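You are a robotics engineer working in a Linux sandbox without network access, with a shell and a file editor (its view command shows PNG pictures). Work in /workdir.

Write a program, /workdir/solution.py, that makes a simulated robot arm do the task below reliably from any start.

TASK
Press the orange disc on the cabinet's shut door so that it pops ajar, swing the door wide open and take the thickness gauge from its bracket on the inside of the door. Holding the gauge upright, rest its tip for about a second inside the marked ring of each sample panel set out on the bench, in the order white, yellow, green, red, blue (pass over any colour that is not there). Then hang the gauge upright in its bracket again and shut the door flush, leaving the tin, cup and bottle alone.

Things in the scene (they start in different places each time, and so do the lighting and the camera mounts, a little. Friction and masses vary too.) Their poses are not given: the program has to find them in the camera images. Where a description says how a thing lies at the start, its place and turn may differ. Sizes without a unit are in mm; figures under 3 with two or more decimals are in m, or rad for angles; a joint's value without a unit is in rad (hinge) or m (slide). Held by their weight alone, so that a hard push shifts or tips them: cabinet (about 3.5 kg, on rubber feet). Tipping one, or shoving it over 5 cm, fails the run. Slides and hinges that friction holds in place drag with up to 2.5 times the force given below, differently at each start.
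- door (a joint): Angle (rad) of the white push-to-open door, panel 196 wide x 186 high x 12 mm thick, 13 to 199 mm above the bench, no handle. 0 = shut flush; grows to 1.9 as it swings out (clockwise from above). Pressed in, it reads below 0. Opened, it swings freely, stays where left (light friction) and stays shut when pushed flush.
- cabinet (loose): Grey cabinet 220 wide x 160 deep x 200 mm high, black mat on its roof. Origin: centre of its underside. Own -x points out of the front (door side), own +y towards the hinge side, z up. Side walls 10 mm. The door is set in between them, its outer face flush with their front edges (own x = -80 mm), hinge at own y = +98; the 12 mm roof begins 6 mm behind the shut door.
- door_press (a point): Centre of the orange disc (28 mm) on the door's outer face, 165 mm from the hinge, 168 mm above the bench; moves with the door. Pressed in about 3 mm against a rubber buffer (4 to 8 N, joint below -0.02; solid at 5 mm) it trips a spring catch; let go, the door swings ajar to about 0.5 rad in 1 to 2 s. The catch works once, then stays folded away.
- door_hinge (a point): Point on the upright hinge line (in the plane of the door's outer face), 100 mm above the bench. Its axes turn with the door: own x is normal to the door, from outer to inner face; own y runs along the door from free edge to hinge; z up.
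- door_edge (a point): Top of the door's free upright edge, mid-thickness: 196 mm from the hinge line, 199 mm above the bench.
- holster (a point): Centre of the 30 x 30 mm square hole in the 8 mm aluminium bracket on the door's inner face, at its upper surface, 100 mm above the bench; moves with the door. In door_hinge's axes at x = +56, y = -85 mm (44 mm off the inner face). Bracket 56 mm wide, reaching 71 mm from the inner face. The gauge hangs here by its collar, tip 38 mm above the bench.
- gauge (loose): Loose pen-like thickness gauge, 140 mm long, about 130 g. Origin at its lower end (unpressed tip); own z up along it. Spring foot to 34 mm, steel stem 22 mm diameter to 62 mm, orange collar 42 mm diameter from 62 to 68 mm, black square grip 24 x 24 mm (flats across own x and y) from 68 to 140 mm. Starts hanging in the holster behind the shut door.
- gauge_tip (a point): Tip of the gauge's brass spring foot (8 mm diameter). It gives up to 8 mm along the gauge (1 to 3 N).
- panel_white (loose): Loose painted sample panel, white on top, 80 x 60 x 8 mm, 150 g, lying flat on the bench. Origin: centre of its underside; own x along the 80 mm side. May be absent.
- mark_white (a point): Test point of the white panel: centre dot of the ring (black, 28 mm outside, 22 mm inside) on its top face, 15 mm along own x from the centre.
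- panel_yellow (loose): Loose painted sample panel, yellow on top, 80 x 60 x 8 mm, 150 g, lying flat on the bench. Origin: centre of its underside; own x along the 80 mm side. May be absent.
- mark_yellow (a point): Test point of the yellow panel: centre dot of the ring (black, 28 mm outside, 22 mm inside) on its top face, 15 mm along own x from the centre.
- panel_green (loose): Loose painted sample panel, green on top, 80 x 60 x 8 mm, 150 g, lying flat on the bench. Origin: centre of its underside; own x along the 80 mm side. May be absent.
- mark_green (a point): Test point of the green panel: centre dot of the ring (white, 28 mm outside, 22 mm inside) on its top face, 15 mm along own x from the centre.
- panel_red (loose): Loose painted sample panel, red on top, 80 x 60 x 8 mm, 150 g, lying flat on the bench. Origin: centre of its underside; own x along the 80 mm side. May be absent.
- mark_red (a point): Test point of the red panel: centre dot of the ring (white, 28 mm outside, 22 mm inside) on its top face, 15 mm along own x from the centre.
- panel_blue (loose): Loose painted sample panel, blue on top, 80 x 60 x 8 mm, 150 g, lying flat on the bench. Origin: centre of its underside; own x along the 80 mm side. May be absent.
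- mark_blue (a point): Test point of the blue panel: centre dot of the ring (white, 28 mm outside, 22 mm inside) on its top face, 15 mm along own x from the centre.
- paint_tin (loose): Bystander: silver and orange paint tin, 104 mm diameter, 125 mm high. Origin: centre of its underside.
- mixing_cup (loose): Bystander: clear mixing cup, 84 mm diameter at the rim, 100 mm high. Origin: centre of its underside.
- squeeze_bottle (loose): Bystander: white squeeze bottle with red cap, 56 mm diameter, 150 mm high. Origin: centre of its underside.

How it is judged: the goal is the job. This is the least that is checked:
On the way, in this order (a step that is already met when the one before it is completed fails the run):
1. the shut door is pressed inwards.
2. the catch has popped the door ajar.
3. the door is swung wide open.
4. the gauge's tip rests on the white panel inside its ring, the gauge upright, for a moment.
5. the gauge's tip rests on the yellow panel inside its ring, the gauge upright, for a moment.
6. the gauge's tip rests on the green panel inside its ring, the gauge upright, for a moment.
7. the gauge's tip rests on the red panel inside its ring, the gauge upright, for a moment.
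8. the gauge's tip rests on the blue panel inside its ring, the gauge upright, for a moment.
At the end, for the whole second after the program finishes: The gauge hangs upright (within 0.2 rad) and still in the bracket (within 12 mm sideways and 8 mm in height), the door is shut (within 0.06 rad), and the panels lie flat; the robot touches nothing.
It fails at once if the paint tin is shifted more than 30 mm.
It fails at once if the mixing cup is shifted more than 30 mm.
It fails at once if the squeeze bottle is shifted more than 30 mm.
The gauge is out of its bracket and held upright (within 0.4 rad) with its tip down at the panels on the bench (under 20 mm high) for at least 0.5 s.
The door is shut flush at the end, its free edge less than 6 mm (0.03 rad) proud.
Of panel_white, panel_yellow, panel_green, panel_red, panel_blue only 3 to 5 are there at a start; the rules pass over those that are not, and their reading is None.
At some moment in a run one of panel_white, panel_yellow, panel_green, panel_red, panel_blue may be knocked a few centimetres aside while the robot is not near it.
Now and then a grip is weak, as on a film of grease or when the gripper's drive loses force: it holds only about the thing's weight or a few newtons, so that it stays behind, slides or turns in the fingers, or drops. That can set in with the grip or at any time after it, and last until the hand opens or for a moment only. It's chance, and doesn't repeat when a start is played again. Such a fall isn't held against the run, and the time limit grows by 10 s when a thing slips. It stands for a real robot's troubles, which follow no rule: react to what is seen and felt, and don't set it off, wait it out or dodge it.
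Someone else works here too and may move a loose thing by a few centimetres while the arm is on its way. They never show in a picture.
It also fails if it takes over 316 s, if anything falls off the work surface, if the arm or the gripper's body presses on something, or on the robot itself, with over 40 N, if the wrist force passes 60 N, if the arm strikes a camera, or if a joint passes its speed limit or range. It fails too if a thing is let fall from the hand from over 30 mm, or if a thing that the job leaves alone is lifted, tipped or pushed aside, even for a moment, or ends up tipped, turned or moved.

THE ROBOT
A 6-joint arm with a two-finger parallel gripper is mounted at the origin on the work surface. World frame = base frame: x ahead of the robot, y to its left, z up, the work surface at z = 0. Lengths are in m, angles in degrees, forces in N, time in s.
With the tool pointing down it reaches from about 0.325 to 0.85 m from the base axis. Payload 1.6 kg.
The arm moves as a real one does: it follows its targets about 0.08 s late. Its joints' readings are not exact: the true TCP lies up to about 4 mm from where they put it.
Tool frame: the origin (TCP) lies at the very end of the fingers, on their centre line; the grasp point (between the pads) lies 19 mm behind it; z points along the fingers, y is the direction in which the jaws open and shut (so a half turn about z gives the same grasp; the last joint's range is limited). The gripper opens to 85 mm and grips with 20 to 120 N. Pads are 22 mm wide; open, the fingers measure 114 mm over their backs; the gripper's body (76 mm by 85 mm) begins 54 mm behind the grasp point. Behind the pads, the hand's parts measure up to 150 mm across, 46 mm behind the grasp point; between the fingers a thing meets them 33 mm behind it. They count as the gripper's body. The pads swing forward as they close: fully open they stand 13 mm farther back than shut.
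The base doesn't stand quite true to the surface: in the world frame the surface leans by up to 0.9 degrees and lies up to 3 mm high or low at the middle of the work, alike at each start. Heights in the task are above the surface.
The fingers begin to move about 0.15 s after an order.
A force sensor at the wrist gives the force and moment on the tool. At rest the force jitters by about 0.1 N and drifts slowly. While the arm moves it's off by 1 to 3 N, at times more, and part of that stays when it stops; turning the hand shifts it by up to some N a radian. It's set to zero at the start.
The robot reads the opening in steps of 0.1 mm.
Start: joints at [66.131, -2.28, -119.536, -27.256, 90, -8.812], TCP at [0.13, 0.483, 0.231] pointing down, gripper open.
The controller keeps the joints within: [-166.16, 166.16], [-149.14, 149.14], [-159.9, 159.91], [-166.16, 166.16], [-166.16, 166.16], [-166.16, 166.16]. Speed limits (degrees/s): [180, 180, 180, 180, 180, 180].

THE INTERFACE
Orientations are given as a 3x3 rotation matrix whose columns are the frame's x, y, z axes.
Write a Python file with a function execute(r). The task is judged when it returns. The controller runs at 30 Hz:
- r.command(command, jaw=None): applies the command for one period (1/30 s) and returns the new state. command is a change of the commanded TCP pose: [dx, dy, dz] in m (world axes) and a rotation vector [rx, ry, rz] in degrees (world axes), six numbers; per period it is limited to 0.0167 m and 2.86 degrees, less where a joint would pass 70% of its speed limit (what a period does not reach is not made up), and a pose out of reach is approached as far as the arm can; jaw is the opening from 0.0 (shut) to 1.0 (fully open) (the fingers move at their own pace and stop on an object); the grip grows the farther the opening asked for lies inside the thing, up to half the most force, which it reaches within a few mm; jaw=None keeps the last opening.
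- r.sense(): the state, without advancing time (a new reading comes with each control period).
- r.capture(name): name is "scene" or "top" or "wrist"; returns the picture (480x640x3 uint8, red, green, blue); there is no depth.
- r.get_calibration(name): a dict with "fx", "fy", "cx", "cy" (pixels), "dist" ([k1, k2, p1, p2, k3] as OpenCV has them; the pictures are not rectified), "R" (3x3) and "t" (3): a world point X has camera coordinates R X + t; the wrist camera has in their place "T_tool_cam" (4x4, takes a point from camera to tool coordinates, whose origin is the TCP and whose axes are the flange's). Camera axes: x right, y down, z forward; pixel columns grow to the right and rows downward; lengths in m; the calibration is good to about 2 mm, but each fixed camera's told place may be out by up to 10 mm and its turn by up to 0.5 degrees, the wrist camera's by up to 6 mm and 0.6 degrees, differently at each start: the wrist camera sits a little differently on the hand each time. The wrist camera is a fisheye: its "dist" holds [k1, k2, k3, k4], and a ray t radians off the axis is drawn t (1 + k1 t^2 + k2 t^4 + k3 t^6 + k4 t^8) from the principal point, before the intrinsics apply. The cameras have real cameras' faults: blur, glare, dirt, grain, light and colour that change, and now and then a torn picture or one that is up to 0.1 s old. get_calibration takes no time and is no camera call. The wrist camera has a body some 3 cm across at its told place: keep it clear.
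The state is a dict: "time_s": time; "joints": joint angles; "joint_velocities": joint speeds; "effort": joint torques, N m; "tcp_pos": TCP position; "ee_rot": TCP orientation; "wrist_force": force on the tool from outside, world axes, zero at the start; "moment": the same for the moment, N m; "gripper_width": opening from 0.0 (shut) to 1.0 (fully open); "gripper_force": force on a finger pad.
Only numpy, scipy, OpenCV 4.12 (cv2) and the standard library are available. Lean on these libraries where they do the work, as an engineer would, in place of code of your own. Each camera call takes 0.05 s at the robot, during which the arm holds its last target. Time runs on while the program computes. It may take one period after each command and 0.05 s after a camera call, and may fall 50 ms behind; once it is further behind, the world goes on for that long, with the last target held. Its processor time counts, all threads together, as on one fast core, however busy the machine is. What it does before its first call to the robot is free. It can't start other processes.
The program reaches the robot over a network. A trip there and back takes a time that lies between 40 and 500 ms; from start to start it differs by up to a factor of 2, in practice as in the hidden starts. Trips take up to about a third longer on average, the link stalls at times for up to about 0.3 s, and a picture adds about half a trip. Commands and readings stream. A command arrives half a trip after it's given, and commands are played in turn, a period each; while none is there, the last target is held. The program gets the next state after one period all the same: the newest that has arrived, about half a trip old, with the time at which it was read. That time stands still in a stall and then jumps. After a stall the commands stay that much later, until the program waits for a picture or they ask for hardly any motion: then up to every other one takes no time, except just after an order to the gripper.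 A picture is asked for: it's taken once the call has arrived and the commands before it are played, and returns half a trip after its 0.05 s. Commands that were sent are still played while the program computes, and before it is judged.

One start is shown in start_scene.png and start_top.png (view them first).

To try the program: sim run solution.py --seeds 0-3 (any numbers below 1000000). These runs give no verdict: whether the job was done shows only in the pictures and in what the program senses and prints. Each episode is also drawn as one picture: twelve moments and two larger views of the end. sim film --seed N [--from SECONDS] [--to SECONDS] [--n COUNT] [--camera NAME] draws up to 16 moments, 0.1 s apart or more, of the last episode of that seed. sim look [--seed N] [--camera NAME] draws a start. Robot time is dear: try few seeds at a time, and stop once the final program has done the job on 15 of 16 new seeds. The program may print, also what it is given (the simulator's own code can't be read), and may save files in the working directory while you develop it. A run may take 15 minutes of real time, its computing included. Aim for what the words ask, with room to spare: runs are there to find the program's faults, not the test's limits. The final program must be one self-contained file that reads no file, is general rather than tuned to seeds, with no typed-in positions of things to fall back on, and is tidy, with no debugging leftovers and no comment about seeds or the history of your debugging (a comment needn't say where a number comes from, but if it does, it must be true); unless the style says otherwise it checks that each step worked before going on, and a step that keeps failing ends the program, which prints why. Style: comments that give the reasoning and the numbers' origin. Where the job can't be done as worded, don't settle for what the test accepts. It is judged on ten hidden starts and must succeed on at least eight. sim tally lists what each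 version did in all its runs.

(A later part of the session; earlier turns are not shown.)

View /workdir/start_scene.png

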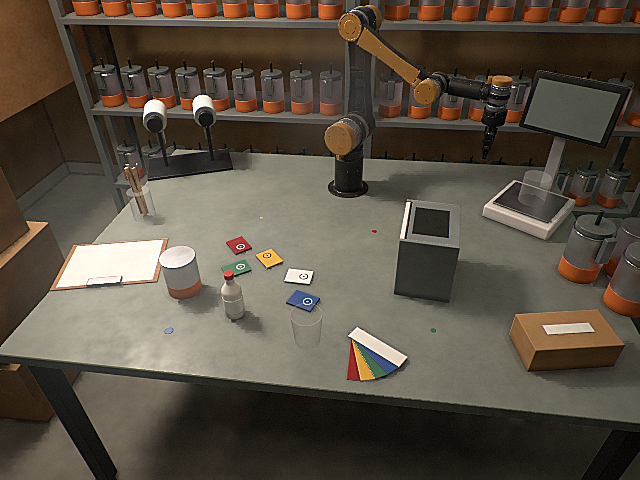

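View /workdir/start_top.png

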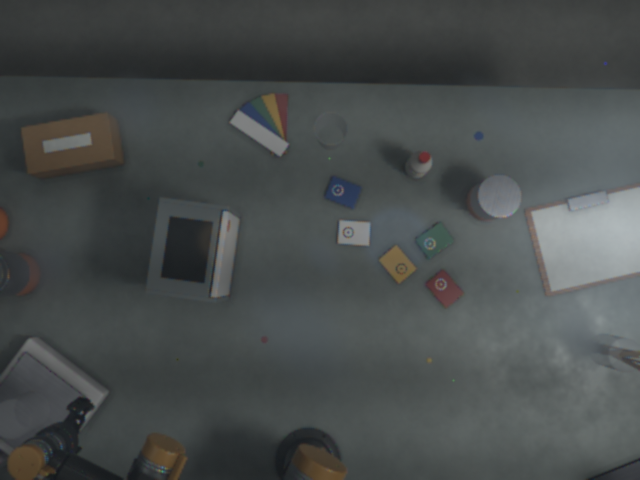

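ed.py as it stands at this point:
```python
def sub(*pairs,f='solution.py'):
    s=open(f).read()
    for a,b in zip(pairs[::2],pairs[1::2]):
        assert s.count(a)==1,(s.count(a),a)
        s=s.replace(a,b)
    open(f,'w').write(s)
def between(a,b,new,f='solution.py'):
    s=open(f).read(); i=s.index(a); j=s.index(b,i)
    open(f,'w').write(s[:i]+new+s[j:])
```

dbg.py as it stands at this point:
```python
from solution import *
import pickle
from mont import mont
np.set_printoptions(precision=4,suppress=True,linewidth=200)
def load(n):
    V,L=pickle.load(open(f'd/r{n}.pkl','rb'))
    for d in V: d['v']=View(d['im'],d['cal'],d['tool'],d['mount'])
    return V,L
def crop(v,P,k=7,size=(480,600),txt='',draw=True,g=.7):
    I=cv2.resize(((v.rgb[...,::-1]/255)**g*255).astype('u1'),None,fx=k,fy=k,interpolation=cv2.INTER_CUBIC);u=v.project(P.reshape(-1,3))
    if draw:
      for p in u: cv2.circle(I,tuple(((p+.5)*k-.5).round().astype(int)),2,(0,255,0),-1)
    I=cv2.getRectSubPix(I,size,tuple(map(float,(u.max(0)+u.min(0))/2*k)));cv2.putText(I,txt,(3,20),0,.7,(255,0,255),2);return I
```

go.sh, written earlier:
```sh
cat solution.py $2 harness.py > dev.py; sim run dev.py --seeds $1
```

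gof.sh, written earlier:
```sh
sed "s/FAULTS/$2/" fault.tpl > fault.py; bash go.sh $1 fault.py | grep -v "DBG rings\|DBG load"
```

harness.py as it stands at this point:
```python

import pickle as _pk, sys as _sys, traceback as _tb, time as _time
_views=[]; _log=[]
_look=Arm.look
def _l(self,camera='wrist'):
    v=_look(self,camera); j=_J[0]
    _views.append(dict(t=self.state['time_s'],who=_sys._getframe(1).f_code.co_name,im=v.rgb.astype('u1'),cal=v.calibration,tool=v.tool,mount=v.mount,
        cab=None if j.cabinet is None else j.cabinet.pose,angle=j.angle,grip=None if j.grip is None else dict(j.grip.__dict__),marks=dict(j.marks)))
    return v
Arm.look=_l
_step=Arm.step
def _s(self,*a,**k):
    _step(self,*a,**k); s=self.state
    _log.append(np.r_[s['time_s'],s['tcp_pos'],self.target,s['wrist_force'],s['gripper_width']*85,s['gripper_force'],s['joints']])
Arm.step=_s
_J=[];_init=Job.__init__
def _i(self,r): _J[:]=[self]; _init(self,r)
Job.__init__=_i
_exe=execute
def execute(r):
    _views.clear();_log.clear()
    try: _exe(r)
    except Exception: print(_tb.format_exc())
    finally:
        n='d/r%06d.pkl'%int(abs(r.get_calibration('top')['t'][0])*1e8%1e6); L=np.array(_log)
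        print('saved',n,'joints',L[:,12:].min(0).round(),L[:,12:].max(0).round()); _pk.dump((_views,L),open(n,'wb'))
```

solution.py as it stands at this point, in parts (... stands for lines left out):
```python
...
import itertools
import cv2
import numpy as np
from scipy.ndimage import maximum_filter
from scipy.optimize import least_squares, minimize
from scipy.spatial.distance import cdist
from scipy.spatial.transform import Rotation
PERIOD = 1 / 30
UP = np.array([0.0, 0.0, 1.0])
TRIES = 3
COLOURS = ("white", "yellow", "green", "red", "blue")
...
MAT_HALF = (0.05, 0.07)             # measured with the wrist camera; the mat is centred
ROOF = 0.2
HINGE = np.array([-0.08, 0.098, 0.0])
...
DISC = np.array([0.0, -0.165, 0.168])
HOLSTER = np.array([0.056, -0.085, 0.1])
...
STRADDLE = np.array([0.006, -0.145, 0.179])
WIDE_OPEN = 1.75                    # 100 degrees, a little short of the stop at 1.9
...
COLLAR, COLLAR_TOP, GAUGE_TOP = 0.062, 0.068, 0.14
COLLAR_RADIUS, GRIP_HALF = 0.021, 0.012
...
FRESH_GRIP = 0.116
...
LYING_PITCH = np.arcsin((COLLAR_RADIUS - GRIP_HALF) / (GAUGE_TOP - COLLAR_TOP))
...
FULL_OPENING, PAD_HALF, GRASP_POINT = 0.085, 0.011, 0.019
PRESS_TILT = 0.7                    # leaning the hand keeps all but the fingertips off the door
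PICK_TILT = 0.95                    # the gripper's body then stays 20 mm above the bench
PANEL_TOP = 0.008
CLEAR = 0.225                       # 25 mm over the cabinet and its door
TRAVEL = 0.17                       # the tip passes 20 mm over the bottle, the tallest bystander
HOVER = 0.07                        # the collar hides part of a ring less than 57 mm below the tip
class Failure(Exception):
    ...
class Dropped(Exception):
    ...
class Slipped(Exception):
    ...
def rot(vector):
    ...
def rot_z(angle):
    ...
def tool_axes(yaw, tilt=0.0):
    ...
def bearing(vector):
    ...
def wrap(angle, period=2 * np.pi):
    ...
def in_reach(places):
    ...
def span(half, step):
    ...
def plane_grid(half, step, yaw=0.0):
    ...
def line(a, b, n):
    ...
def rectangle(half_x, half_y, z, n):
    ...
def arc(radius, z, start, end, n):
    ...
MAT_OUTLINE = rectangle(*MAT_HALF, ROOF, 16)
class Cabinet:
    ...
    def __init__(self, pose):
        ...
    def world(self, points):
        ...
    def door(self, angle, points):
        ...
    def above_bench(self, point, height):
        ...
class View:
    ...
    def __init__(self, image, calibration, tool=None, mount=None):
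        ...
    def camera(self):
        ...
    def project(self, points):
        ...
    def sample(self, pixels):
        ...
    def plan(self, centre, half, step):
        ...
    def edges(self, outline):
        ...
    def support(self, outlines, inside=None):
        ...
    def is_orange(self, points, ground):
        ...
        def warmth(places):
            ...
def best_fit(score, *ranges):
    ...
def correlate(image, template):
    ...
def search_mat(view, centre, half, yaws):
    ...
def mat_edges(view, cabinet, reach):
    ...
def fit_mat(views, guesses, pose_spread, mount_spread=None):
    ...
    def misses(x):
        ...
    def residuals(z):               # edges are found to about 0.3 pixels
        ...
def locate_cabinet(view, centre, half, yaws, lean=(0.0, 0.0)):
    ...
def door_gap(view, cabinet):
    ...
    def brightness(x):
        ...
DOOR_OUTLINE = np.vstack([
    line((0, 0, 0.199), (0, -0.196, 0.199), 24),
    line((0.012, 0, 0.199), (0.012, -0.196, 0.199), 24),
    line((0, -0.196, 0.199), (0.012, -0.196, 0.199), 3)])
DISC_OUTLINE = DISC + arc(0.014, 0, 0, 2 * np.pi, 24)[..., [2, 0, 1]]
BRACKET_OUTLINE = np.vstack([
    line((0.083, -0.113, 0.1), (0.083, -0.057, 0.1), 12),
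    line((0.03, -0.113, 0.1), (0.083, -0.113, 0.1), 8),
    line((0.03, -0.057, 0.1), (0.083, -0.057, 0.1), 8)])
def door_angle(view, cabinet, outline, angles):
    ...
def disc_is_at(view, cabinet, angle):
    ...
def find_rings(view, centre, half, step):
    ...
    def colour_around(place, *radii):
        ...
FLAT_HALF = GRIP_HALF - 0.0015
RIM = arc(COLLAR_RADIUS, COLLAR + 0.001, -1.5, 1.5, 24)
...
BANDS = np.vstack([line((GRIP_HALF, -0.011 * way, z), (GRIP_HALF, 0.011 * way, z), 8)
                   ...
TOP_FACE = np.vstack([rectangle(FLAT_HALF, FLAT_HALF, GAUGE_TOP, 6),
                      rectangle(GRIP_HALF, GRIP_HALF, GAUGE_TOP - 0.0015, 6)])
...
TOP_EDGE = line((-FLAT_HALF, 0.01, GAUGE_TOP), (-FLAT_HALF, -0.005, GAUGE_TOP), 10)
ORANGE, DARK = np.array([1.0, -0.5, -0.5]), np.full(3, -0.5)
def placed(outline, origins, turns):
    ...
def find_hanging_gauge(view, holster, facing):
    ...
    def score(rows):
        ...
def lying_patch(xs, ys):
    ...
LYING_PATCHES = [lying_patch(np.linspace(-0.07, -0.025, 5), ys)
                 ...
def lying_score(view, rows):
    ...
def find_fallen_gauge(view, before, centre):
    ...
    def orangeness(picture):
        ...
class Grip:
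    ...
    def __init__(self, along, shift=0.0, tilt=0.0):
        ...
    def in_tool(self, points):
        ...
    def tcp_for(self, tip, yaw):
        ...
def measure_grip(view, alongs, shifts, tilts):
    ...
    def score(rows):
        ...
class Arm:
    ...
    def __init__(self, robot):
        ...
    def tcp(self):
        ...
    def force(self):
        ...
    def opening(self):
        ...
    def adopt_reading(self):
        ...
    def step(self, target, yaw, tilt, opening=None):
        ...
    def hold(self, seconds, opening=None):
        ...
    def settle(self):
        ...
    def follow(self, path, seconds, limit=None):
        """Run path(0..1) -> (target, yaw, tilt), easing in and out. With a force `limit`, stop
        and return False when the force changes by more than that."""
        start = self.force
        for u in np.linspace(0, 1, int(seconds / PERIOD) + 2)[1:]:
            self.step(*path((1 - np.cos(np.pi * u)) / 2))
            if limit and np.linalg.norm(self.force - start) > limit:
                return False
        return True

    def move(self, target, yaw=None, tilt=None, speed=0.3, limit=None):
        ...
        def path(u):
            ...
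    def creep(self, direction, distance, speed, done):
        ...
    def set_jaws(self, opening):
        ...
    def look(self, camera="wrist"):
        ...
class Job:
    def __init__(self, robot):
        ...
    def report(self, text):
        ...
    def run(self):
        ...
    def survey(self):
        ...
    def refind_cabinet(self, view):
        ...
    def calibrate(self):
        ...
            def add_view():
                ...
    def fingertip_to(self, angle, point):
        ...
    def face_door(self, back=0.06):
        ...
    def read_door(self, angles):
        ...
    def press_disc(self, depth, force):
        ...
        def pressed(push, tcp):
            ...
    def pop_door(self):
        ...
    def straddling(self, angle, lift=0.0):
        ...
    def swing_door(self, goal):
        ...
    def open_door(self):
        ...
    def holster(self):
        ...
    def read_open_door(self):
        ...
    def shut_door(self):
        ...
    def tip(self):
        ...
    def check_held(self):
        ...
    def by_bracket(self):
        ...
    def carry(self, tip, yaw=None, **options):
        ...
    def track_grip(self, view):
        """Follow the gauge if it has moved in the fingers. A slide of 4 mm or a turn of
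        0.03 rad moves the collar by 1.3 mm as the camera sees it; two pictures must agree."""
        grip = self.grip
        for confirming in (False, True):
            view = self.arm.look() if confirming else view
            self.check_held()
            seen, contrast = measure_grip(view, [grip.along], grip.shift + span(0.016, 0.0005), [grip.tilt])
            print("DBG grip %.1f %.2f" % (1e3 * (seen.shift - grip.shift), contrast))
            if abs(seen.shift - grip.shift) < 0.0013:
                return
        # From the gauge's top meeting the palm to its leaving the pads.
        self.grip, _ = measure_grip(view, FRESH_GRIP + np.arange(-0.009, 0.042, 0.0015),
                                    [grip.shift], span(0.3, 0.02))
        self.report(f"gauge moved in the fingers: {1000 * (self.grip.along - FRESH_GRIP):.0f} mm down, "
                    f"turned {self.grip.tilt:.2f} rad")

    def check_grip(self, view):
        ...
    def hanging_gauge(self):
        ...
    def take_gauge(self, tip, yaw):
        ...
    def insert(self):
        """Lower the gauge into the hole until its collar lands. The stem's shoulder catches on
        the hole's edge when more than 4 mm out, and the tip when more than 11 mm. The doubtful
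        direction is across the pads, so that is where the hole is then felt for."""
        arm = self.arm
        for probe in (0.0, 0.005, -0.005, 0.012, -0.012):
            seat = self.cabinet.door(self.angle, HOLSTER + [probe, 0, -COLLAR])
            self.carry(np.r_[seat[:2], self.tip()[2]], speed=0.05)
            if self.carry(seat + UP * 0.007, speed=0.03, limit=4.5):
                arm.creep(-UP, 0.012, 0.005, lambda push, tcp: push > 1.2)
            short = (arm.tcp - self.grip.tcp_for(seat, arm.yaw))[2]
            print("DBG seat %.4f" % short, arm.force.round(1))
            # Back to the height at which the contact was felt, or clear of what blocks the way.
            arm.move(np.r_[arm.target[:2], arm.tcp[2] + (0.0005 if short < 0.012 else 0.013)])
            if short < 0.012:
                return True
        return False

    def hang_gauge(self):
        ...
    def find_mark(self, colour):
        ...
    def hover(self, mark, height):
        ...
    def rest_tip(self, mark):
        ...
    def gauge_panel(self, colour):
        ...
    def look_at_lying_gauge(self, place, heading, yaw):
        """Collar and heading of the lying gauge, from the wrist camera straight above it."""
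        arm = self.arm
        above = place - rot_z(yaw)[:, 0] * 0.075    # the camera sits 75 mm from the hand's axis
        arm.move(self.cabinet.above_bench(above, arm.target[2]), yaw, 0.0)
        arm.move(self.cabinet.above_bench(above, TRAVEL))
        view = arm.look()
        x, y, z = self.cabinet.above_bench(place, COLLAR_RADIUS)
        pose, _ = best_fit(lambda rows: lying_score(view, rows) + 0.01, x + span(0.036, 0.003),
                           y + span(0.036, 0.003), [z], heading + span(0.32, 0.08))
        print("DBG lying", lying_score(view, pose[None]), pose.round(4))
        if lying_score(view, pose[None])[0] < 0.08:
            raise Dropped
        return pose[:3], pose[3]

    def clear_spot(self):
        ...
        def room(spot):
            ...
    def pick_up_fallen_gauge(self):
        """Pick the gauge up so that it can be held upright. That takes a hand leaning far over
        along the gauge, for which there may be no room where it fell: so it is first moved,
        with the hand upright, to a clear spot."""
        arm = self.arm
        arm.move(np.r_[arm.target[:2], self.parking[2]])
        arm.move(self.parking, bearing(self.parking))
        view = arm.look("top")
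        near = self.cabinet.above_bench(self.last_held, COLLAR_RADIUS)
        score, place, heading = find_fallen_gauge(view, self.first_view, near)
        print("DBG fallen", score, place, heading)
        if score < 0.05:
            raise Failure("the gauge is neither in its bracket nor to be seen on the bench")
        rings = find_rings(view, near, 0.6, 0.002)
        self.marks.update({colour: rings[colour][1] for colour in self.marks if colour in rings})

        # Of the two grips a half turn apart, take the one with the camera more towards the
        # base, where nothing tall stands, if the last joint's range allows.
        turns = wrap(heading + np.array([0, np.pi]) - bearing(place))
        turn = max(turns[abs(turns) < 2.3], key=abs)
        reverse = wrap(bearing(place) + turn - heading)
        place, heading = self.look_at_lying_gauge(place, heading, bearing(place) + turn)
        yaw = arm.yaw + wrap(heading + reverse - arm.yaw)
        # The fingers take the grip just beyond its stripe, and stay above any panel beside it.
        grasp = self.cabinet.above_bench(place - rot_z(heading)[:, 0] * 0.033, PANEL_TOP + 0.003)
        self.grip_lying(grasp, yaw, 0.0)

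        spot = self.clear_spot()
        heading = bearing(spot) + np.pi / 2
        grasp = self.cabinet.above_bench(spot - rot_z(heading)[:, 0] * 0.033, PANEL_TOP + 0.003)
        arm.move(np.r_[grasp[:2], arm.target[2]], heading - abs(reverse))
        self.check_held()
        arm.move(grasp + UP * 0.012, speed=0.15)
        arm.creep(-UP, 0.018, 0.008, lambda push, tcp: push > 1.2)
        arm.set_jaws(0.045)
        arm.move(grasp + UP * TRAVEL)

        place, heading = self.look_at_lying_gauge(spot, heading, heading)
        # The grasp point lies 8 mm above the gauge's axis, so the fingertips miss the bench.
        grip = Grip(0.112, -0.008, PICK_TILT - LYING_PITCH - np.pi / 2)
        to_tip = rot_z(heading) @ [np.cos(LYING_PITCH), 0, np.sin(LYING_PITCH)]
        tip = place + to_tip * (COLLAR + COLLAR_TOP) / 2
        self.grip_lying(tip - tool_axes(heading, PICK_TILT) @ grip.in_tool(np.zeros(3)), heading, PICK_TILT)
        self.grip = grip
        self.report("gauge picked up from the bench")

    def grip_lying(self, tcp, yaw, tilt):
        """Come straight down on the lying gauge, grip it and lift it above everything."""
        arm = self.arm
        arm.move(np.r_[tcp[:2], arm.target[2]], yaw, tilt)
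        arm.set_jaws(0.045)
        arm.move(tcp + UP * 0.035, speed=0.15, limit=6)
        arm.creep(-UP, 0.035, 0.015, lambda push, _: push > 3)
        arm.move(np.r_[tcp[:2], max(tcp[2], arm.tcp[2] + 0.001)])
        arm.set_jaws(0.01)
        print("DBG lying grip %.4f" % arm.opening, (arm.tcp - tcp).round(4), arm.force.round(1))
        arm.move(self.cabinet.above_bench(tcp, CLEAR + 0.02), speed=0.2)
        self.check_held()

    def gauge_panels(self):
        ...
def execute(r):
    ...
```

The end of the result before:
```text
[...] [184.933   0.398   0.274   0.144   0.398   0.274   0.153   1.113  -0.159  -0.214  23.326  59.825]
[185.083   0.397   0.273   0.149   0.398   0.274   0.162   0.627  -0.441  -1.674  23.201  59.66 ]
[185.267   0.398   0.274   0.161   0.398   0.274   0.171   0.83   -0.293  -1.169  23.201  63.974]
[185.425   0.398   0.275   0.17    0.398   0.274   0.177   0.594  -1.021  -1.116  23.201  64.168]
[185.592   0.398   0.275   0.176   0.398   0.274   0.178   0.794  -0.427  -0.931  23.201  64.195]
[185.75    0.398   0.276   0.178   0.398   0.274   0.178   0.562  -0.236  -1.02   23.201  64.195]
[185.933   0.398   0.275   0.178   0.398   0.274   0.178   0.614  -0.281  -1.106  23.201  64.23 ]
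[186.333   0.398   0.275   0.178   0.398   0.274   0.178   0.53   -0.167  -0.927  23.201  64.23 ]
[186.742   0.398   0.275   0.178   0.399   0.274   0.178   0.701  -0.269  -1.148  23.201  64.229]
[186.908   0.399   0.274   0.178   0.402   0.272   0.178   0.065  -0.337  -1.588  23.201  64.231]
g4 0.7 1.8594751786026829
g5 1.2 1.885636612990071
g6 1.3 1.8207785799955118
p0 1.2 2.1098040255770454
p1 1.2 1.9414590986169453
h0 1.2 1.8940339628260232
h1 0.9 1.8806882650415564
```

```bash
cd /workdir; python - <<'E'
from ed import *
sub('''A slide of 4 mm or a turn of
        0.03 rad moves the collar by 1.3 mm as''','''A slide of 3 mm or a turn of
        0.025 rad moves the collar by 1 mm as''','grip.shift) < 0.0013','grip.shift) < 0.001')
E
bash gof.sh 6 "[('gauge taken',30,.0243,2),('white panel',50,.0243,3),('green panel',50,.0242,4)]"
```

```text
seed 6: stopped at 316.01 s: out of time (316.01 s, 2.23 s of it while the program computed)
  peaks (forces smoothed over 0.04 s; joint_speed as a share of its limit): {'wrist_N': 30.04, 'joint_speed': 0.59}; upsets: ['panel_white knocked at 17.7 s']
  printed:
      0.9 s  panels: white, yellow, green, red, blue
    DBG cal 1.0 [4.9360e-01 3.2430e-01 6.0000e-03 1.6053e+00 9.3000e-03 5.0000e-04] [ 0.0006 -0.0015  0.0061 -0.001   0.0006 -0.0043]
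     13.6 s  wrist camera calibrated, cabinet located
    DBG door 0.5087597656250001 2.5555551333712034 [ 0.0005 -0.0003 -0.     -0.0007 -0.     -0.    ]
    DBG warmth 0.077
     23.9 s  door popped ajar to 0.51 rad
    DBG open 1.7312402343750013 1.75 3.0825025260099634 [-0.0003 -0.0002  0.     -0.0018 -0.      0.    ]
     38.9 s  door open to 1.73 rad
    DBG warmth 0.147
    DBG hanging [-0.0004 -0.     -0.062 ] -0.017
    DBG width 0.0232 shift -0.0005
    DBG grip 0.4 2.90
     48.8 s  gauge taken
    FAULT at 49.7333 [0.504 0.002 0.326]
    DBG grip 6.5 2.30
    DBG grip 6.7 2.07
     52.6 s  gauge moved in the fingers: 17 mm down, turned -0.01 rad
     52.6 s  hanging the gauge up for a new grip
    DBG open 1.7398437500000012 1.7312402343750013 3.0202091624912106 [-0.      0.0002 -0.     -0.0021  0.     -0.    ]
    DBG grip 0.0 2.04
    DBG seat 0.0012 [-0.1 -0.9  0.8]
    DBG warmth 0.141
    DBG hanging [-0.0001 -0.0009 -0.062 ] -0.035
    DBG width 0.0233 shift -0.0009
    DBG grip 0.0 2.85
     75.9 s  gauge taken
    DBG grip 0.1 2.60
    DBG grip 0.0 2.55
    DBG contact 0.0011
    DBG grip 1.0 2.32
     87.7 s  white panel gauged
    FAULT at 89.3083 [ 0.487 -0.296  0.277]
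     90.3 s  the gauge is not in the hand
    DBG fallen 0.39116135076315356 [ 0.44177483 -0.35947191  0.02121224] 0.6
    DBG lying [0.22362582] [ 0.4455 -0.3552  0.0206  0.5959]
    DBG lying grip 0.0227 [0.0001 0.0004 0.0014] [-1.  -1.1 -0.8]
    DBG lying [0.1151281] [ 0.3166 -0.2424  0.0218  0.9888]
    DBG lying grip 0.0229 [0.0001 0.0005 0.0016] [ 0.3 -0.5  0.2]
    136.0 s  gauge picked up from the bench
    DBG open 1.7592187500000014 1.7398437500000012 2.826628483191783 [ 0.0002  0.0002  0.      0.0005 -0.      0.    ]
    DBG seat 0.0038 [-0.3 -1.4  0.8]
    DBG warmth 0.130
    DBG hanging [ 0.0012 -0.0008 -0.062 ] -0.022
    DBG width 0.0232 shift -0.0009
    DBG grip 0.0 2.71
    159.2 s  gauge taken
    DBG grip 0.2 2.72
    DBG grip 0.1 2.51
    DBG contact 0.0025
    DBG grip 0.1 2.39
    170.7 s  yellow panel gauged
    DBG grip 0.2 2.84
    DBG grip 0.2 2.94
    DBG contact 0.0007
    DBG grip 0.2 2.83
    182.1 s  green panel gauged
    FAULT at 183.6833 [ 0.659 -0.148  0.278]
    185.0 s  the gauge is not in the hand
    DBG fallen 0.4894981379740304 [ 0.76765986 -0.14567138  0.02250275] -3.0
    DBG lying [0.3084772] [ 0.77   -0.1428  0.0225 -2.9821]
    DBG lying grip 0.0226 [-0.0001  0.0004  0.0012] [ 0.4 -0.4 -1.6]
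    DBG lying [0.13956749] [ 0.3176 -0.243   0.0218  0.9713]
    DBG lying grip 0.0229 [0.0002 0.0005 0.0017] [ 0.4 -0.1  0.4]
    232.7 s  gauge picked up from the bench
    DBG open 1.7746484375000016 1.7592187500000014 2.939015464614124 [-0.0001 -0.0002  0.      0.0018 -0.     -0.    ]
    DBG seat 0.0030 [-0.5 -1.4  0.8]
    DBG warmth 0.106
    DBG hanging [ 0.0039 -0.0012 -0.062 ] 0.002
    DBG width 0.0232 shift -0.0033
    DBG grip 0.0 2.86
    255.6 s  gauge taken
    DBG grip -0.0 2.54
    DBG grip -0.1 2.15
    DBG contact 0.0016
    DBG grip -0.1 2.32
    266.9 s  red panel gauged
    DBG grip 0.0 2.55
    DBG grip -0.0 2.64
    DBG contact 0.0012
    DBG grip -0.0 2.68
    277.7 s  blue panel gauged
    DBG open 1.7885058593750014 1.7746484375000016 3.1201884141826812 [ 0.0001  0.      0.      0.0007 -0.      0.    ]
    DBG grip 0.0 2.57
    DBG seat 0.0007 [ 0.  -1.2  0.4]
    DBG warmth 0.150
    DBG hanging [ 0.     0.001 -0.062] -0.002
    295.0 s  gauge hangs in its bracket
seed 6 drawn, picture: /workdir/pics/film_9_6.png
1 run
```

```bash
cd /workdir; sim tally | tail -4; sim film --seed 6 --from 194 --to 232 --n 16; python - <<'E'
from dbg import *
V,L=load('509636');F=np.linalg.norm(L[:,7:10],axis=1)
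last=-9
for l,f in zip(L,F):
    if f>8 and l[0]>25: print(l[:12].round(3))
E
python - <<'E'
from ed import *
sub("    _log.append(","""    if np.linalg.norm(s['wrist_force'])>13 and s['time_s']>_pt[0]+.25:
        _pt[0]=s['time_s'];print('FORCE',round(s['time_s'],1),np.round(s['wrist_force'],1),[f.name+str(f.lineno) for f in _tb.extract_stack()[-6:-2]])
    _log.append(""","_views=[]; ","_pt=[0];_views=[]; ","_views.clear();","_pt[0]=0;_views.clear();",f='harness.py')
E
```

```text
version 5, dev.py: 1 runs, on seeds 4; peak wrist force 10 N, highest fall 122 mm, largest shift of a thing to be left alone 0 mm
version 6, dev.py: 1 runs, on seeds 5; peak wrist force 17 N, highest fall 191 mm, largest shift of a thing to be left alone 0 mm
version 7, dev.py: 1 runs, on seeds 6; peak wrist force 30 N, highest fall 126 mm, largest shift of a thing to be left alone 2 mm
The program as it stands hasn't run.
picture: /workdir/pics/part_2_6.png
[62.092  0.408  0.274  0.17   0.407  0.273  0.166 -0.766  0.116  9.062 23.452 59.157]
[62.15   0.409  0.274  0.17   0.407  0.273  0.169 -1.239  0.849 14.467 23.452 59.613]
[62.175  0.409  0.274  0.17   0.407  0.273  0.172 -1.377  1.187 16.481 23.452 59.791]
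[62.192  0.409  0.274  0.17   0.407  0.273  0.177 -1.328  1.633 17.649 23.452 59.862]
[62.242  0.41   0.275  0.17   0.407  0.273  0.182 -1.211  1.688 17.022 23.452 59.701]
[62.283  0.409  0.274  0.17   0.407  0.273  0.188  0.746  2.393 13.005 23.452 59.385]
[87.792  0.405  0.272  0.17   0.404  0.272  0.162 -0.318 -0.021  8.526 23.201 63.485]
[87.825  0.406  0.273  0.17   0.404  0.272  0.164 -0.707 -0.048 11.229 23.201 63.845]
[87.858  0.406  0.273  0.17   0.404  0.272  0.167 -0.747  0.272 13.728 23.201 64.208]
[87.892  0.407  0.273  0.169  0.404  0.272  0.17  -0.842  0.585 16.299 23.201 64.57 ]
[87.917  0.407  0.273  0.169  0.404  0.272  0.175  4.222  2.118  7.071 23.201 62.79 ]
[134.      0.492  -0.135   0.177   0.522  -0.185   0.177   3.114  12.047  -0.207  55.055   0.   ]
[149.      0.36   -0.418   0.019   0.36   -0.418   0.017  -1.448   1.042   8.462  22.448  62.004]
[149.025   0.36   -0.418   0.019   0.36   -0.418   0.017  -1.554   1.211   9.545  22.448  62.13 ]
[149.067   0.36   -0.418   0.019   0.36   -0.418   0.017  -1.789   1.195  10.388  22.448  62.211]
[149.108   0.36   -0.418   0.019   0.36   -0.418   0.017  -1.821   1.474  10.619  22.448  62.222]
[149.133   0.36   -0.418   0.019   0.36   -0.418   0.017  -1.908   1.509  10.347  22.448  62.22 ]
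[248.133   0.785  -0.146   0.176   0.784  -0.146   0.177  -2.033  -8.563   0.423  55.055   0.   ]
[264.467   0.36   -0.418   0.018   0.36   -0.418   0.016  -1.474   1.812   8.585  22.323  61.433]
[264.508   0.36   -0.418   0.018   0.36   -0.418   0.016  -1.222   2.463  10.8    22.323  61.709]
[264.542   0.36   -0.418   0.018   0.36   -0.418   0.016  -2.218   2.978  12.714  22.323  61.918]
[264.558   0.36   -0.418   0.018   0.36   -0.418   0.016  -2.13    3.019  13.023  22.323  61.945]
[264.608   0.36   -0.418   0.018   0.36   -0.418   0.016  -2.069   2.762  12.545  22.323  61.933]
[264.633   0.36   -0.418   0.018   0.36   -0.418   0.016  -2.063   2.757  12.517  22.323  61.902]
```

View /workdir/pics/part_2_6.png

```bash
cd /workdir; python - <<'E'
from dbg import *
V,L=load('509636')
for a,b in ((133,135),(247.3,249)):
  for l in L[(L[:,0]>a)&(L[:,0]<b)][::3]: print(l[[0,1,2,3,4,5,6,7,8,9,12,13,14,15,16,17]].round(2))
  print()
E
```

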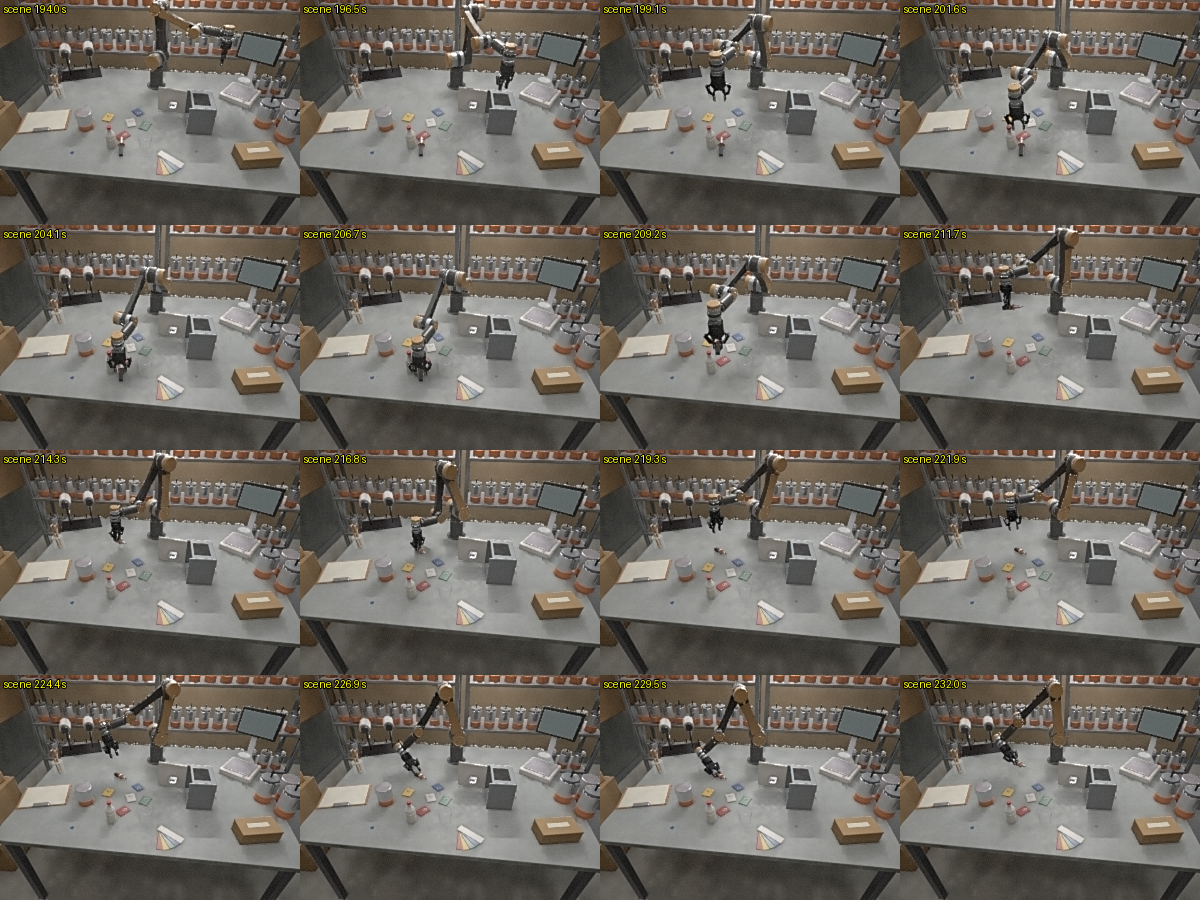

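```text
[ 133.24    0.46   -0.09    0.18    0.46   -0.09    0.18    0.67   -0.69   -0.04  -21.05   -2.1  -130.05  -37.99   90.     35.17]
[ 133.33    0.46   -0.09    0.18    0.46   -0.1     0.18    0.71   -0.68   -0.02  -21.04   -2.09 -130.05  -37.99   89.99   35.17]
[ 133.44    0.46   -0.09    0.18    0.47   -0.11    0.18    0.31   -0.83    0.59  -21.05   -2.01 -130.04  -38.01   90.     35.17]
[ 133.53    0.46   -0.1     0.18    0.48   -0.12    0.18   -0.03   -0.18   -0.23  -21.34   -1.35 -129.5   -38.01   90.     34.72]
[ 133.64    0.47   -0.11    0.18    0.49   -0.14    0.18    0.4     0.13    0.    -22.12    0.36 -127.74  -38.04   90.     33.52]
[ 133.64    0.47   -0.11    0.18    0.51   -0.16    0.18    0.4     0.13    0.    -22.12    0.36 -127.74  -38.04   90.     33.52]
[ 133.64    0.47   -0.11    0.18    0.52   -0.17    0.18    0.4     0.13    0.    -22.12    0.36 -127.74  -38.04   90.     33.52]
[ 133.94    0.49   -0.14    0.18    0.52   -0.18    0.18    0.58   -0.53   -0.18  -24.09    4.19 -123.7   -37.92   89.84   30.78]
[ 134.04    0.5    -0.14    0.18    0.52   -0.18    0.18   -0.39   -0.25   -0.51  -24.45    5.38 -122.33  -37.73   90.1    29.79]
[ 134.13    0.51   -0.16    0.18    0.52   -0.18    0.18    1.32   -1.28    0.23  -25.52    7.47 -119.89  -37.43   90.1    28.22]
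[ 134.23    0.52   -0.17    0.18    0.52   -0.18    0.18    1.06   -1.21    0.11  -26.68    9.4  -117.6   -37.07   90.08   26.73]
[ 134.33    0.52   -0.18    0.18    0.52   -0.18    0.18    1.18   -1.45   -0.08  -27.31   10.54 -116.21  -36.8    89.89   25.81]
[ 134.43    0.52   -0.18    0.18    0.52   -0.18    0.18    0.79   -0.85   -0.23  -27.45   10.82 -115.85  -36.71   89.91   25.56]
[ 134.54    0.52   -0.18    0.18    0.52   -0.18    0.18    0.58   -0.51   -0.13  -27.44   10.84 -115.82  -36.69   89.93   25.52]
[ 134.64    0.52   -0.18    0.18    0.52   -0.18    0.18    0.54   -0.8     0.06  -27.43   10.84 -115.81  -36.68   89.95   25.51]
[ 134.73    0.52   -0.18    0.18    0.52   -0.18    0.17    0.63   -0.54    0.09  -27.42   10.84 -115.81  -36.68   89.96   25.51]
[ 134.83    0.52   -0.18    0.18    0.52   -0.18    0.17    0.62   -0.71    0.07  -27.39   10.84 -115.8   -36.68   89.97   25.51]
[ 134.94    0.52   -0.18    0.18    0.52   -0.18    0.16    0.45   -0.8     0.15  -27.36   10.85 -115.8   -36.68   89.97   25.51]

[247.32   0.8   -0.11   0.18   0.8   -0.11   0.18   0.14  -1.19  -0.09 -13.33  47.08 -58.84 -15.93  90.03 110.39]
[247.67   0.8   -0.11   0.18   0.8   -0.11   0.18   0.26  -0.86  -0.07 -13.36  47.08 -58.88 -15.94  89.98 110.4 ]
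[247.77   0.8   -0.11   0.18   0.79  -0.12   0.18   0.2   -0.78   0.02 -13.37  47.08 -58.89 -15.95  89.98 110.4 ]
[247.88   0.8   -0.11   0.18   0.79  -0.14   0.18  -0.32   0.29  -0.14 -13.64  47.04 -59.22 -16.09  89.98 110.65]
[247.98   0.79  -0.13   0.17   0.79  -0.14   0.18   0.09  -0.6    0.11 -14.44  46.64 -59.97 -16.42  89.97 111.23]
[248.07   0.79  -0.14   0.18   0.78  -0.15   0.18   0.04  -1.14   0.27 -15.34  46.16 -60.73 -16.77  89.96 111.83]
[248.18   0.78  -0.15   0.18   0.78  -0.15   0.18  -0.25  -1.61  -0.06 -16.12  45.79 -61.29 -17.02  89.73 112.28]
[248.26   0.78  -0.15   0.18   0.78  -0.15   0.18   0.01  -0.96   0.   -16.19  45.71 -61.41 -17.07  89.78 112.37]
[248.38   0.78  -0.15   0.18   0.78  -0.15   0.18   0.07  -1.12  -0.19 -16.13  45.69 -61.42 -17.08  89.86 112.39]
[248.45   0.78  -0.15   0.18   0.78  -0.15   0.18   0.13  -0.98  -0.16 -16.08  45.69 -61.42 -17.07  89.89 112.39]
[248.58   0.78  -0.15   0.18   0.78  -0.15   0.17  -0.25  -1.02   0.16 -15.98  45.68 -61.42 -17.08  89.97 112.39]
[248.67   0.78  -0.14   0.18   0.78  -0.15   0.16  -0.04  -1.28   0.17 -15.98  45.68 -61.51 -17.23  90.12 112.39]
[248.78   0.79  -0.14   0.17   0.78  -0.15   0.15  -0.1   -1.09   1.15 -15.98  45.78 -61.85 -17.88  90.11 112.39]
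[248.87   0.79  -0.14   0.17   0.78  -0.15   0.14  -0.38  -0.66   0.44 -15.98  46.19 -62.39 -18.77  90.06 112.39]
[248.97   0.78  -0.14   0.16   0.78  -0.15   0.13  -0.05  -0.99   0.03 -15.98  46.87 -63.13 -20.08  90.03 112.39]
```

```bash
cd /workdir; python - <<'E'
from ed import *
sub('''        start = self.force
        for u''','''        start, changes = self.force, [0.0] * 4
        for u''','''            if limit and np.linalg.norm(self.force - start) > limit:
''','''            changes.append(np.linalg.norm(self.force - start))
            # The jerk after a stall of the link shows as a lone spike, which the median ignores.
            if limit and np.median(changes[-3:]) > limit:
''','start, changes = self.force, [0.0] * 4','start, changes = self.force, [0.0, 0.0]',
'''        self.grip_lying(grasp, yaw, 0.0)
''','''        short = self.grip_lying(grasp, yaw, 0.0)
''','''        arm.move(grasp + UP * 0.012, speed=0.15)
        arm.creep(-UP, 0.018, 0.008, lambda push, tcp: push > 1.2)
''','''        # Let go 4 mm up: the bench's height is known to about 3 mm, and it does not give.
        arm.move(grasp + UP * (short + 0.004), speed=0.2)
''','''lift it above everything."""''','''lift it above everything. Returns
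        how far short of `tcp` the fingers were stopped."""''',
'''        arm.move(tcp + UP * 0.035, speed=0.15, limit=6)
        arm.creep(-UP, 0.035, 0.015, lambda push, _: push > 3)
        arm.move(np.r_[tcp[:2], max(tcp[2], arm.tcp[2] + 0.001)])
''','''        arm.move(tcp + UP * 0.03, speed=0.2, limit=6)
        touched = arm.creep(-UP, 0.03, 0.012, lambda push, _: push > 2)
        short = arm.tcp[2] + 0.002 - tcp[2] if touched else 0.0
        arm.move(tcp + UP * short)
''','''CLEAR + 0.02), speed=0.2)
        self.check_held()
''','''CLEAR + 0.02), speed=0.2)
        self.check_held()
        return short
''','pose[None])[0] < 0.08','pose[None])[0] < 0.05','speed=0.03, limit=4.5','speed=0.025, limit=4.5')
E
bash go.sh 0,7,8,9,11 | grep -v "DBG grip -\?0\.[0-5]\|DBG rings.*(0\.[89]"
```

```text
seed 0: ran (43.28 s, 0.34 s of it while the program computed)
  peaks (forces smoothed over 0.04 s; joint_speed as a share of its limit): {'wrist_N': 13.08, 'joint_speed': 0.51}
  printed:
      1.0 s  panels: yellow, green, blue
    DBG cal 1.0 [ 0.419   0.4401  0.0088  1.4596  0.0058 -0.0059] [ 0.0033 -0.0021  0.0014 -0.007   0.0028 -0.0008]
     13.9 s  wrist camera calibrated, cabinet located
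    FORCE 21.7 [-8.1 -9.   5.4] ['execute1132', 'execute1105', 'run613', 'pop_door715']
    DBG door 0.49973144531250013 1.825141067788869 [ 0.0006 -0.0001  0.     -0.0101 -0.      0.    ]
    DBG warmth 0.110
     24.6 s  door popped ajar to 0.50 rad
     41.8 s  stopped: cannot make out the open door
    saved d/r113538.pkl joints [  -3.  -30. -144.  -80.   85.  -86.] [ 66.  23. -86. -16. 130. 140.]
seed 7: ran (126.54 s, 0.43 s of it while the program computed)
  peaks (forces smoothed over 0.04 s; joint_speed as a share of its limit): {'wrist_N': 10.11, 'joint_speed': 0.5}; upsets: ['panel_green knocked at 27.1 s']
  printed:
      0.9 s  panels: yellow, green, blue
    DBG cal 1.0 [4.8370e-01 4.1590e-01 7.5000e-03 1.5423e+00 6.9000e-03 7.0000e-04] [ 0.0003  0.002   0.0009 -0.001   0.004   0.0021]
     13.7 s  wrist camera calibrated, cabinet located
    DBG door 0.5143798828125001 3.313449714558442 [ 0.0013  0.0001  0.      0.0057 -0.     -0.    ]
    DBG warmth 0.128
     24.0 s  door popped ajar to 0.51 rad
    DBG open 1.7220312500000012 1.75 2.9103685780139847 [-0.0004  0.0006  0.     -0.0057 -0.     -0.    ]
     39.0 s  door open to 1.72 rad
    DBG warmth 0.178
    DBG hanging [-0.0013 -0.0006 -0.062 ] 0.259
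    DBG width 0.0232 shift -0.0003
     48.9 s  gauge taken
    DBG contact 0.0012
    DBG load 1.99
     61.6 s  yellow panel gauged
    DBG contact 0.0007
    DBG load 1.71
     72.9 s  green panel gauged
    DBG contact 0.0014
    DBG load 1.81
     83.7 s  blue panel gauged
    DBG open 1.7289062500000014 1.7220312500000012 2.8479541144236373 [ 0.0003  0.0002 -0.     -0.0019  0.     -0.    ]
    DBG seat 0.0005 [-0.5 -1.   0.3]
    DBG warmth 0.164
    DBG hanging [-0.0003  0.0009 -0.062 ] -0.004
    102.2 s  gauge hangs in its bracket
    DBG door 0.004604492187500004 3.9896865499466077 [-0.0005 -0.0007  0.      0.0017 -0.     -0.    ]
    DBG warmth 0.195
    125.1 s  door shut (0.005 rad)
    125.1 s  done
    saved d/r011664.pkl joints [ -40.  -19. -138.  -67.   87.  -95.] [ 66.  29. -82.  -9. 130. 129.]
seed 8: ran (142.42 s, 0.68 s of it while the program computed)
  peaks (forces smoothed over 0.04 s; joint_speed as a share of its limit): {'wrist_N': 9.73, 'joint_speed': 0.51}; upsets: ['panel_blue knocked at 14.0 s', 'panel_white was moved 16 mm at 54.2 s']
  printed:
      0.9 s  panels: white, green, red, blue
    DBG cal 1.0 [0.5333 0.2985 0.0065 1.7657 0.0076 0.0041] [ 0.0014  0.0029  0.0021  0.0069  0.0029 -0.0068]
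     13.4 s  wrist camera calibrated, cabinet located
    DBG door 0.5057666015625001 2.789712527709203 [ 0.0008  0.     -0.     -0.0073  0.     -0.    ]
    DBG warmth 0.221
     23.9 s  door popped ajar to 0.51 rad
    DBG open 1.7401611328125013 1.75 3.088997884763252 [-0.0002  0.0003  0.      0.0046 -0.     -0.    ]
     38.8 s  door open to 1.74 rad
    DBG warmth 0.257
    DBG hanging [-0.0006 -0.0001 -0.062 ] -0.028
    DBG width 0.0232 shift -0.0003
     48.7 s  gauge taken
    DBG rings white {}
    DBG rings white {'white': (0.74, [-0.001, 0.001])}
    DBG contact 0.0022
    DBG load 1.71
     65.0 s  white panel gauged
    DBG contact 0.0015
    DBG load 1.79
     75.1 s  green panel gauged
    DBG contact 0.0008
    DBG load 1.76
     87.0 s  red panel gauged
    DBG contact 0.0016
    DBG load 1.91
     99.3 s  blue panel gauged
    DBG open 1.7565234375000014 1.7401611328125013 3.2554374742643954 [ 0.0001  0.0003 -0.      0.0015  0.     -0.    ]
    DBG seat 0.0006 [-1.   1.   0.9]
    DBG warmth 0.254
    DBG hanging [-0.0003  0.0012 -0.062 ] -0.005
    117.6 s  gauge hangs in its bracket
    DBG door 0.002802734375000004 2.9920333300588973 [-0.0004 -0.0001 -0.     -0.0005  0.     -0.    ]
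    DBG warmth 0.270
    141.0 s  door shut (0.003 rad)
    141.0 s  done
    saved d/r513522.pkl joints [ -53.   -9. -130.  -53.   89. -120.] [ 66.  36. -79.  -1. 129. 106.]
seed 9: ran (41.61 s, 0.32 s of it while the program computed)
  peaks (forces smoothed over 0.04 s; joint_speed as a share of its limit): {'wrist_N': 10.06, 'joint_speed': 0.5}; upsets: ['panel_red knocked at 35.2 s']
  printed:
      0.8 s  panels: white, yellow, green, red
    DBG cal 1.0 [ 0.5531  0.3058  0.0068  1.7622  0.0068 -0.0029] [ 0.0001 -0.0016  0.0025  0.0032 -0.0015 -0.0027]
     12.9 s  wrist camera calibrated, cabinet located
    DBG door 0.5129638671875001 3.464075218309995 [ 0.0003  0.0013  0.     -0.0009 -0.      0.    ]
    DBG warmth 0.133
     23.7 s  door popped ajar to 0.51 rad
     40.2 s  stopped: cannot make out the open door
    saved d/r830631.pkl joints [ -12.   -6. -127.  -52.   89. -119.] [ 66.  30. -85.  -1. 130. 106.]
seed 11: ran (126.67 s, 0.34 s of it while the program computed)
  peaks (forces smoothed over 0.04 s; joint_speed as a share of its limit): {'wrist_N': 9.88, 'joint_speed': 0.51}; upsets: ['panel_blue knocked at 20.8 s']
  printed:
      1.1 s  panels: white, green, blue
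    DBG cal 1.0 [0.5384 0.2671 0.0053 1.4736 0.0165 0.0019] [ 0.0047  0.0006  0.0015  0.0137  0.0026 -0.0149]
     14.0 s  wrist camera calibrated, cabinet located
    DBG door 0.5066601562500002 2.686713657053547 [-0.0006  0.0005  0.      0.0007 -0.     -0.    ]
    DBG warmth 0.177
     24.5 s  door popped ajar to 0.51 rad
    DBG open 1.7146594238281263 1.75 2.7689471006200677 [-0.0007 -0.0007  0.     -0.006  -0.      0.    ]
     39.6 s  door open to 1.71 rad
    DBG warmth 0.230
    DBG hanging [-0.0012 -0.0001 -0.062 ] -0.095
    DBG width 0.0235 shift -0.0004
     49.8 s  gauge taken
    DBG rings white {'white': (0.76, [-0.001, 0.0])}
    DBG contact 0.0058
    DBG load 1.77
     61.7 s  white panel gauged
    DBG contact 0.0053
    DBG load 1.77
     72.3 s  green panel gauged
    DBG contact 0.0034
    DBG load 2.04
     83.5 s  blue panel gauged
    DBG open 1.7340759277343765 1.7146594238281263 2.942423061885903 [-0.      0.0005  0.     -0.0007 -0.      0.    ]
    DBG seat 0.0006 [-1.2  0.4  1.5]
    DBG warmth 0.223
    DBG hanging [-0.0005  0.0008 -0.062 ] -0.021
    102.0 s  gauge hangs in its bracket
    DBG door -0.0006738281249999932 3.1803749159300954 [ 0.0012  0.0007 -0.      0.0072 -0.     -0.    ]
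    DBG warmth 0.232
    125.2 s  door shut (-0.001 rad)
    125.2 s  done
    saved d/r829354.pkl joints [ -47.  -20. -139.  -61.   88. -109.] [ 66.  35. -77.  -7. 130. 120.]
seed 0 drawn, picture: /workdir/pics/film_14_0.png
seed 7 drawn, picture: /workdir/pics/film_14_7.png
seed 8 drawn, picture: /workdir/pics/film_14_8.png
seed 9 drawn, picture: /workdir/pics/film_14_9.png
seed 11 drawn, picture: /workdir/pics/film_14_11.png
5 run
```

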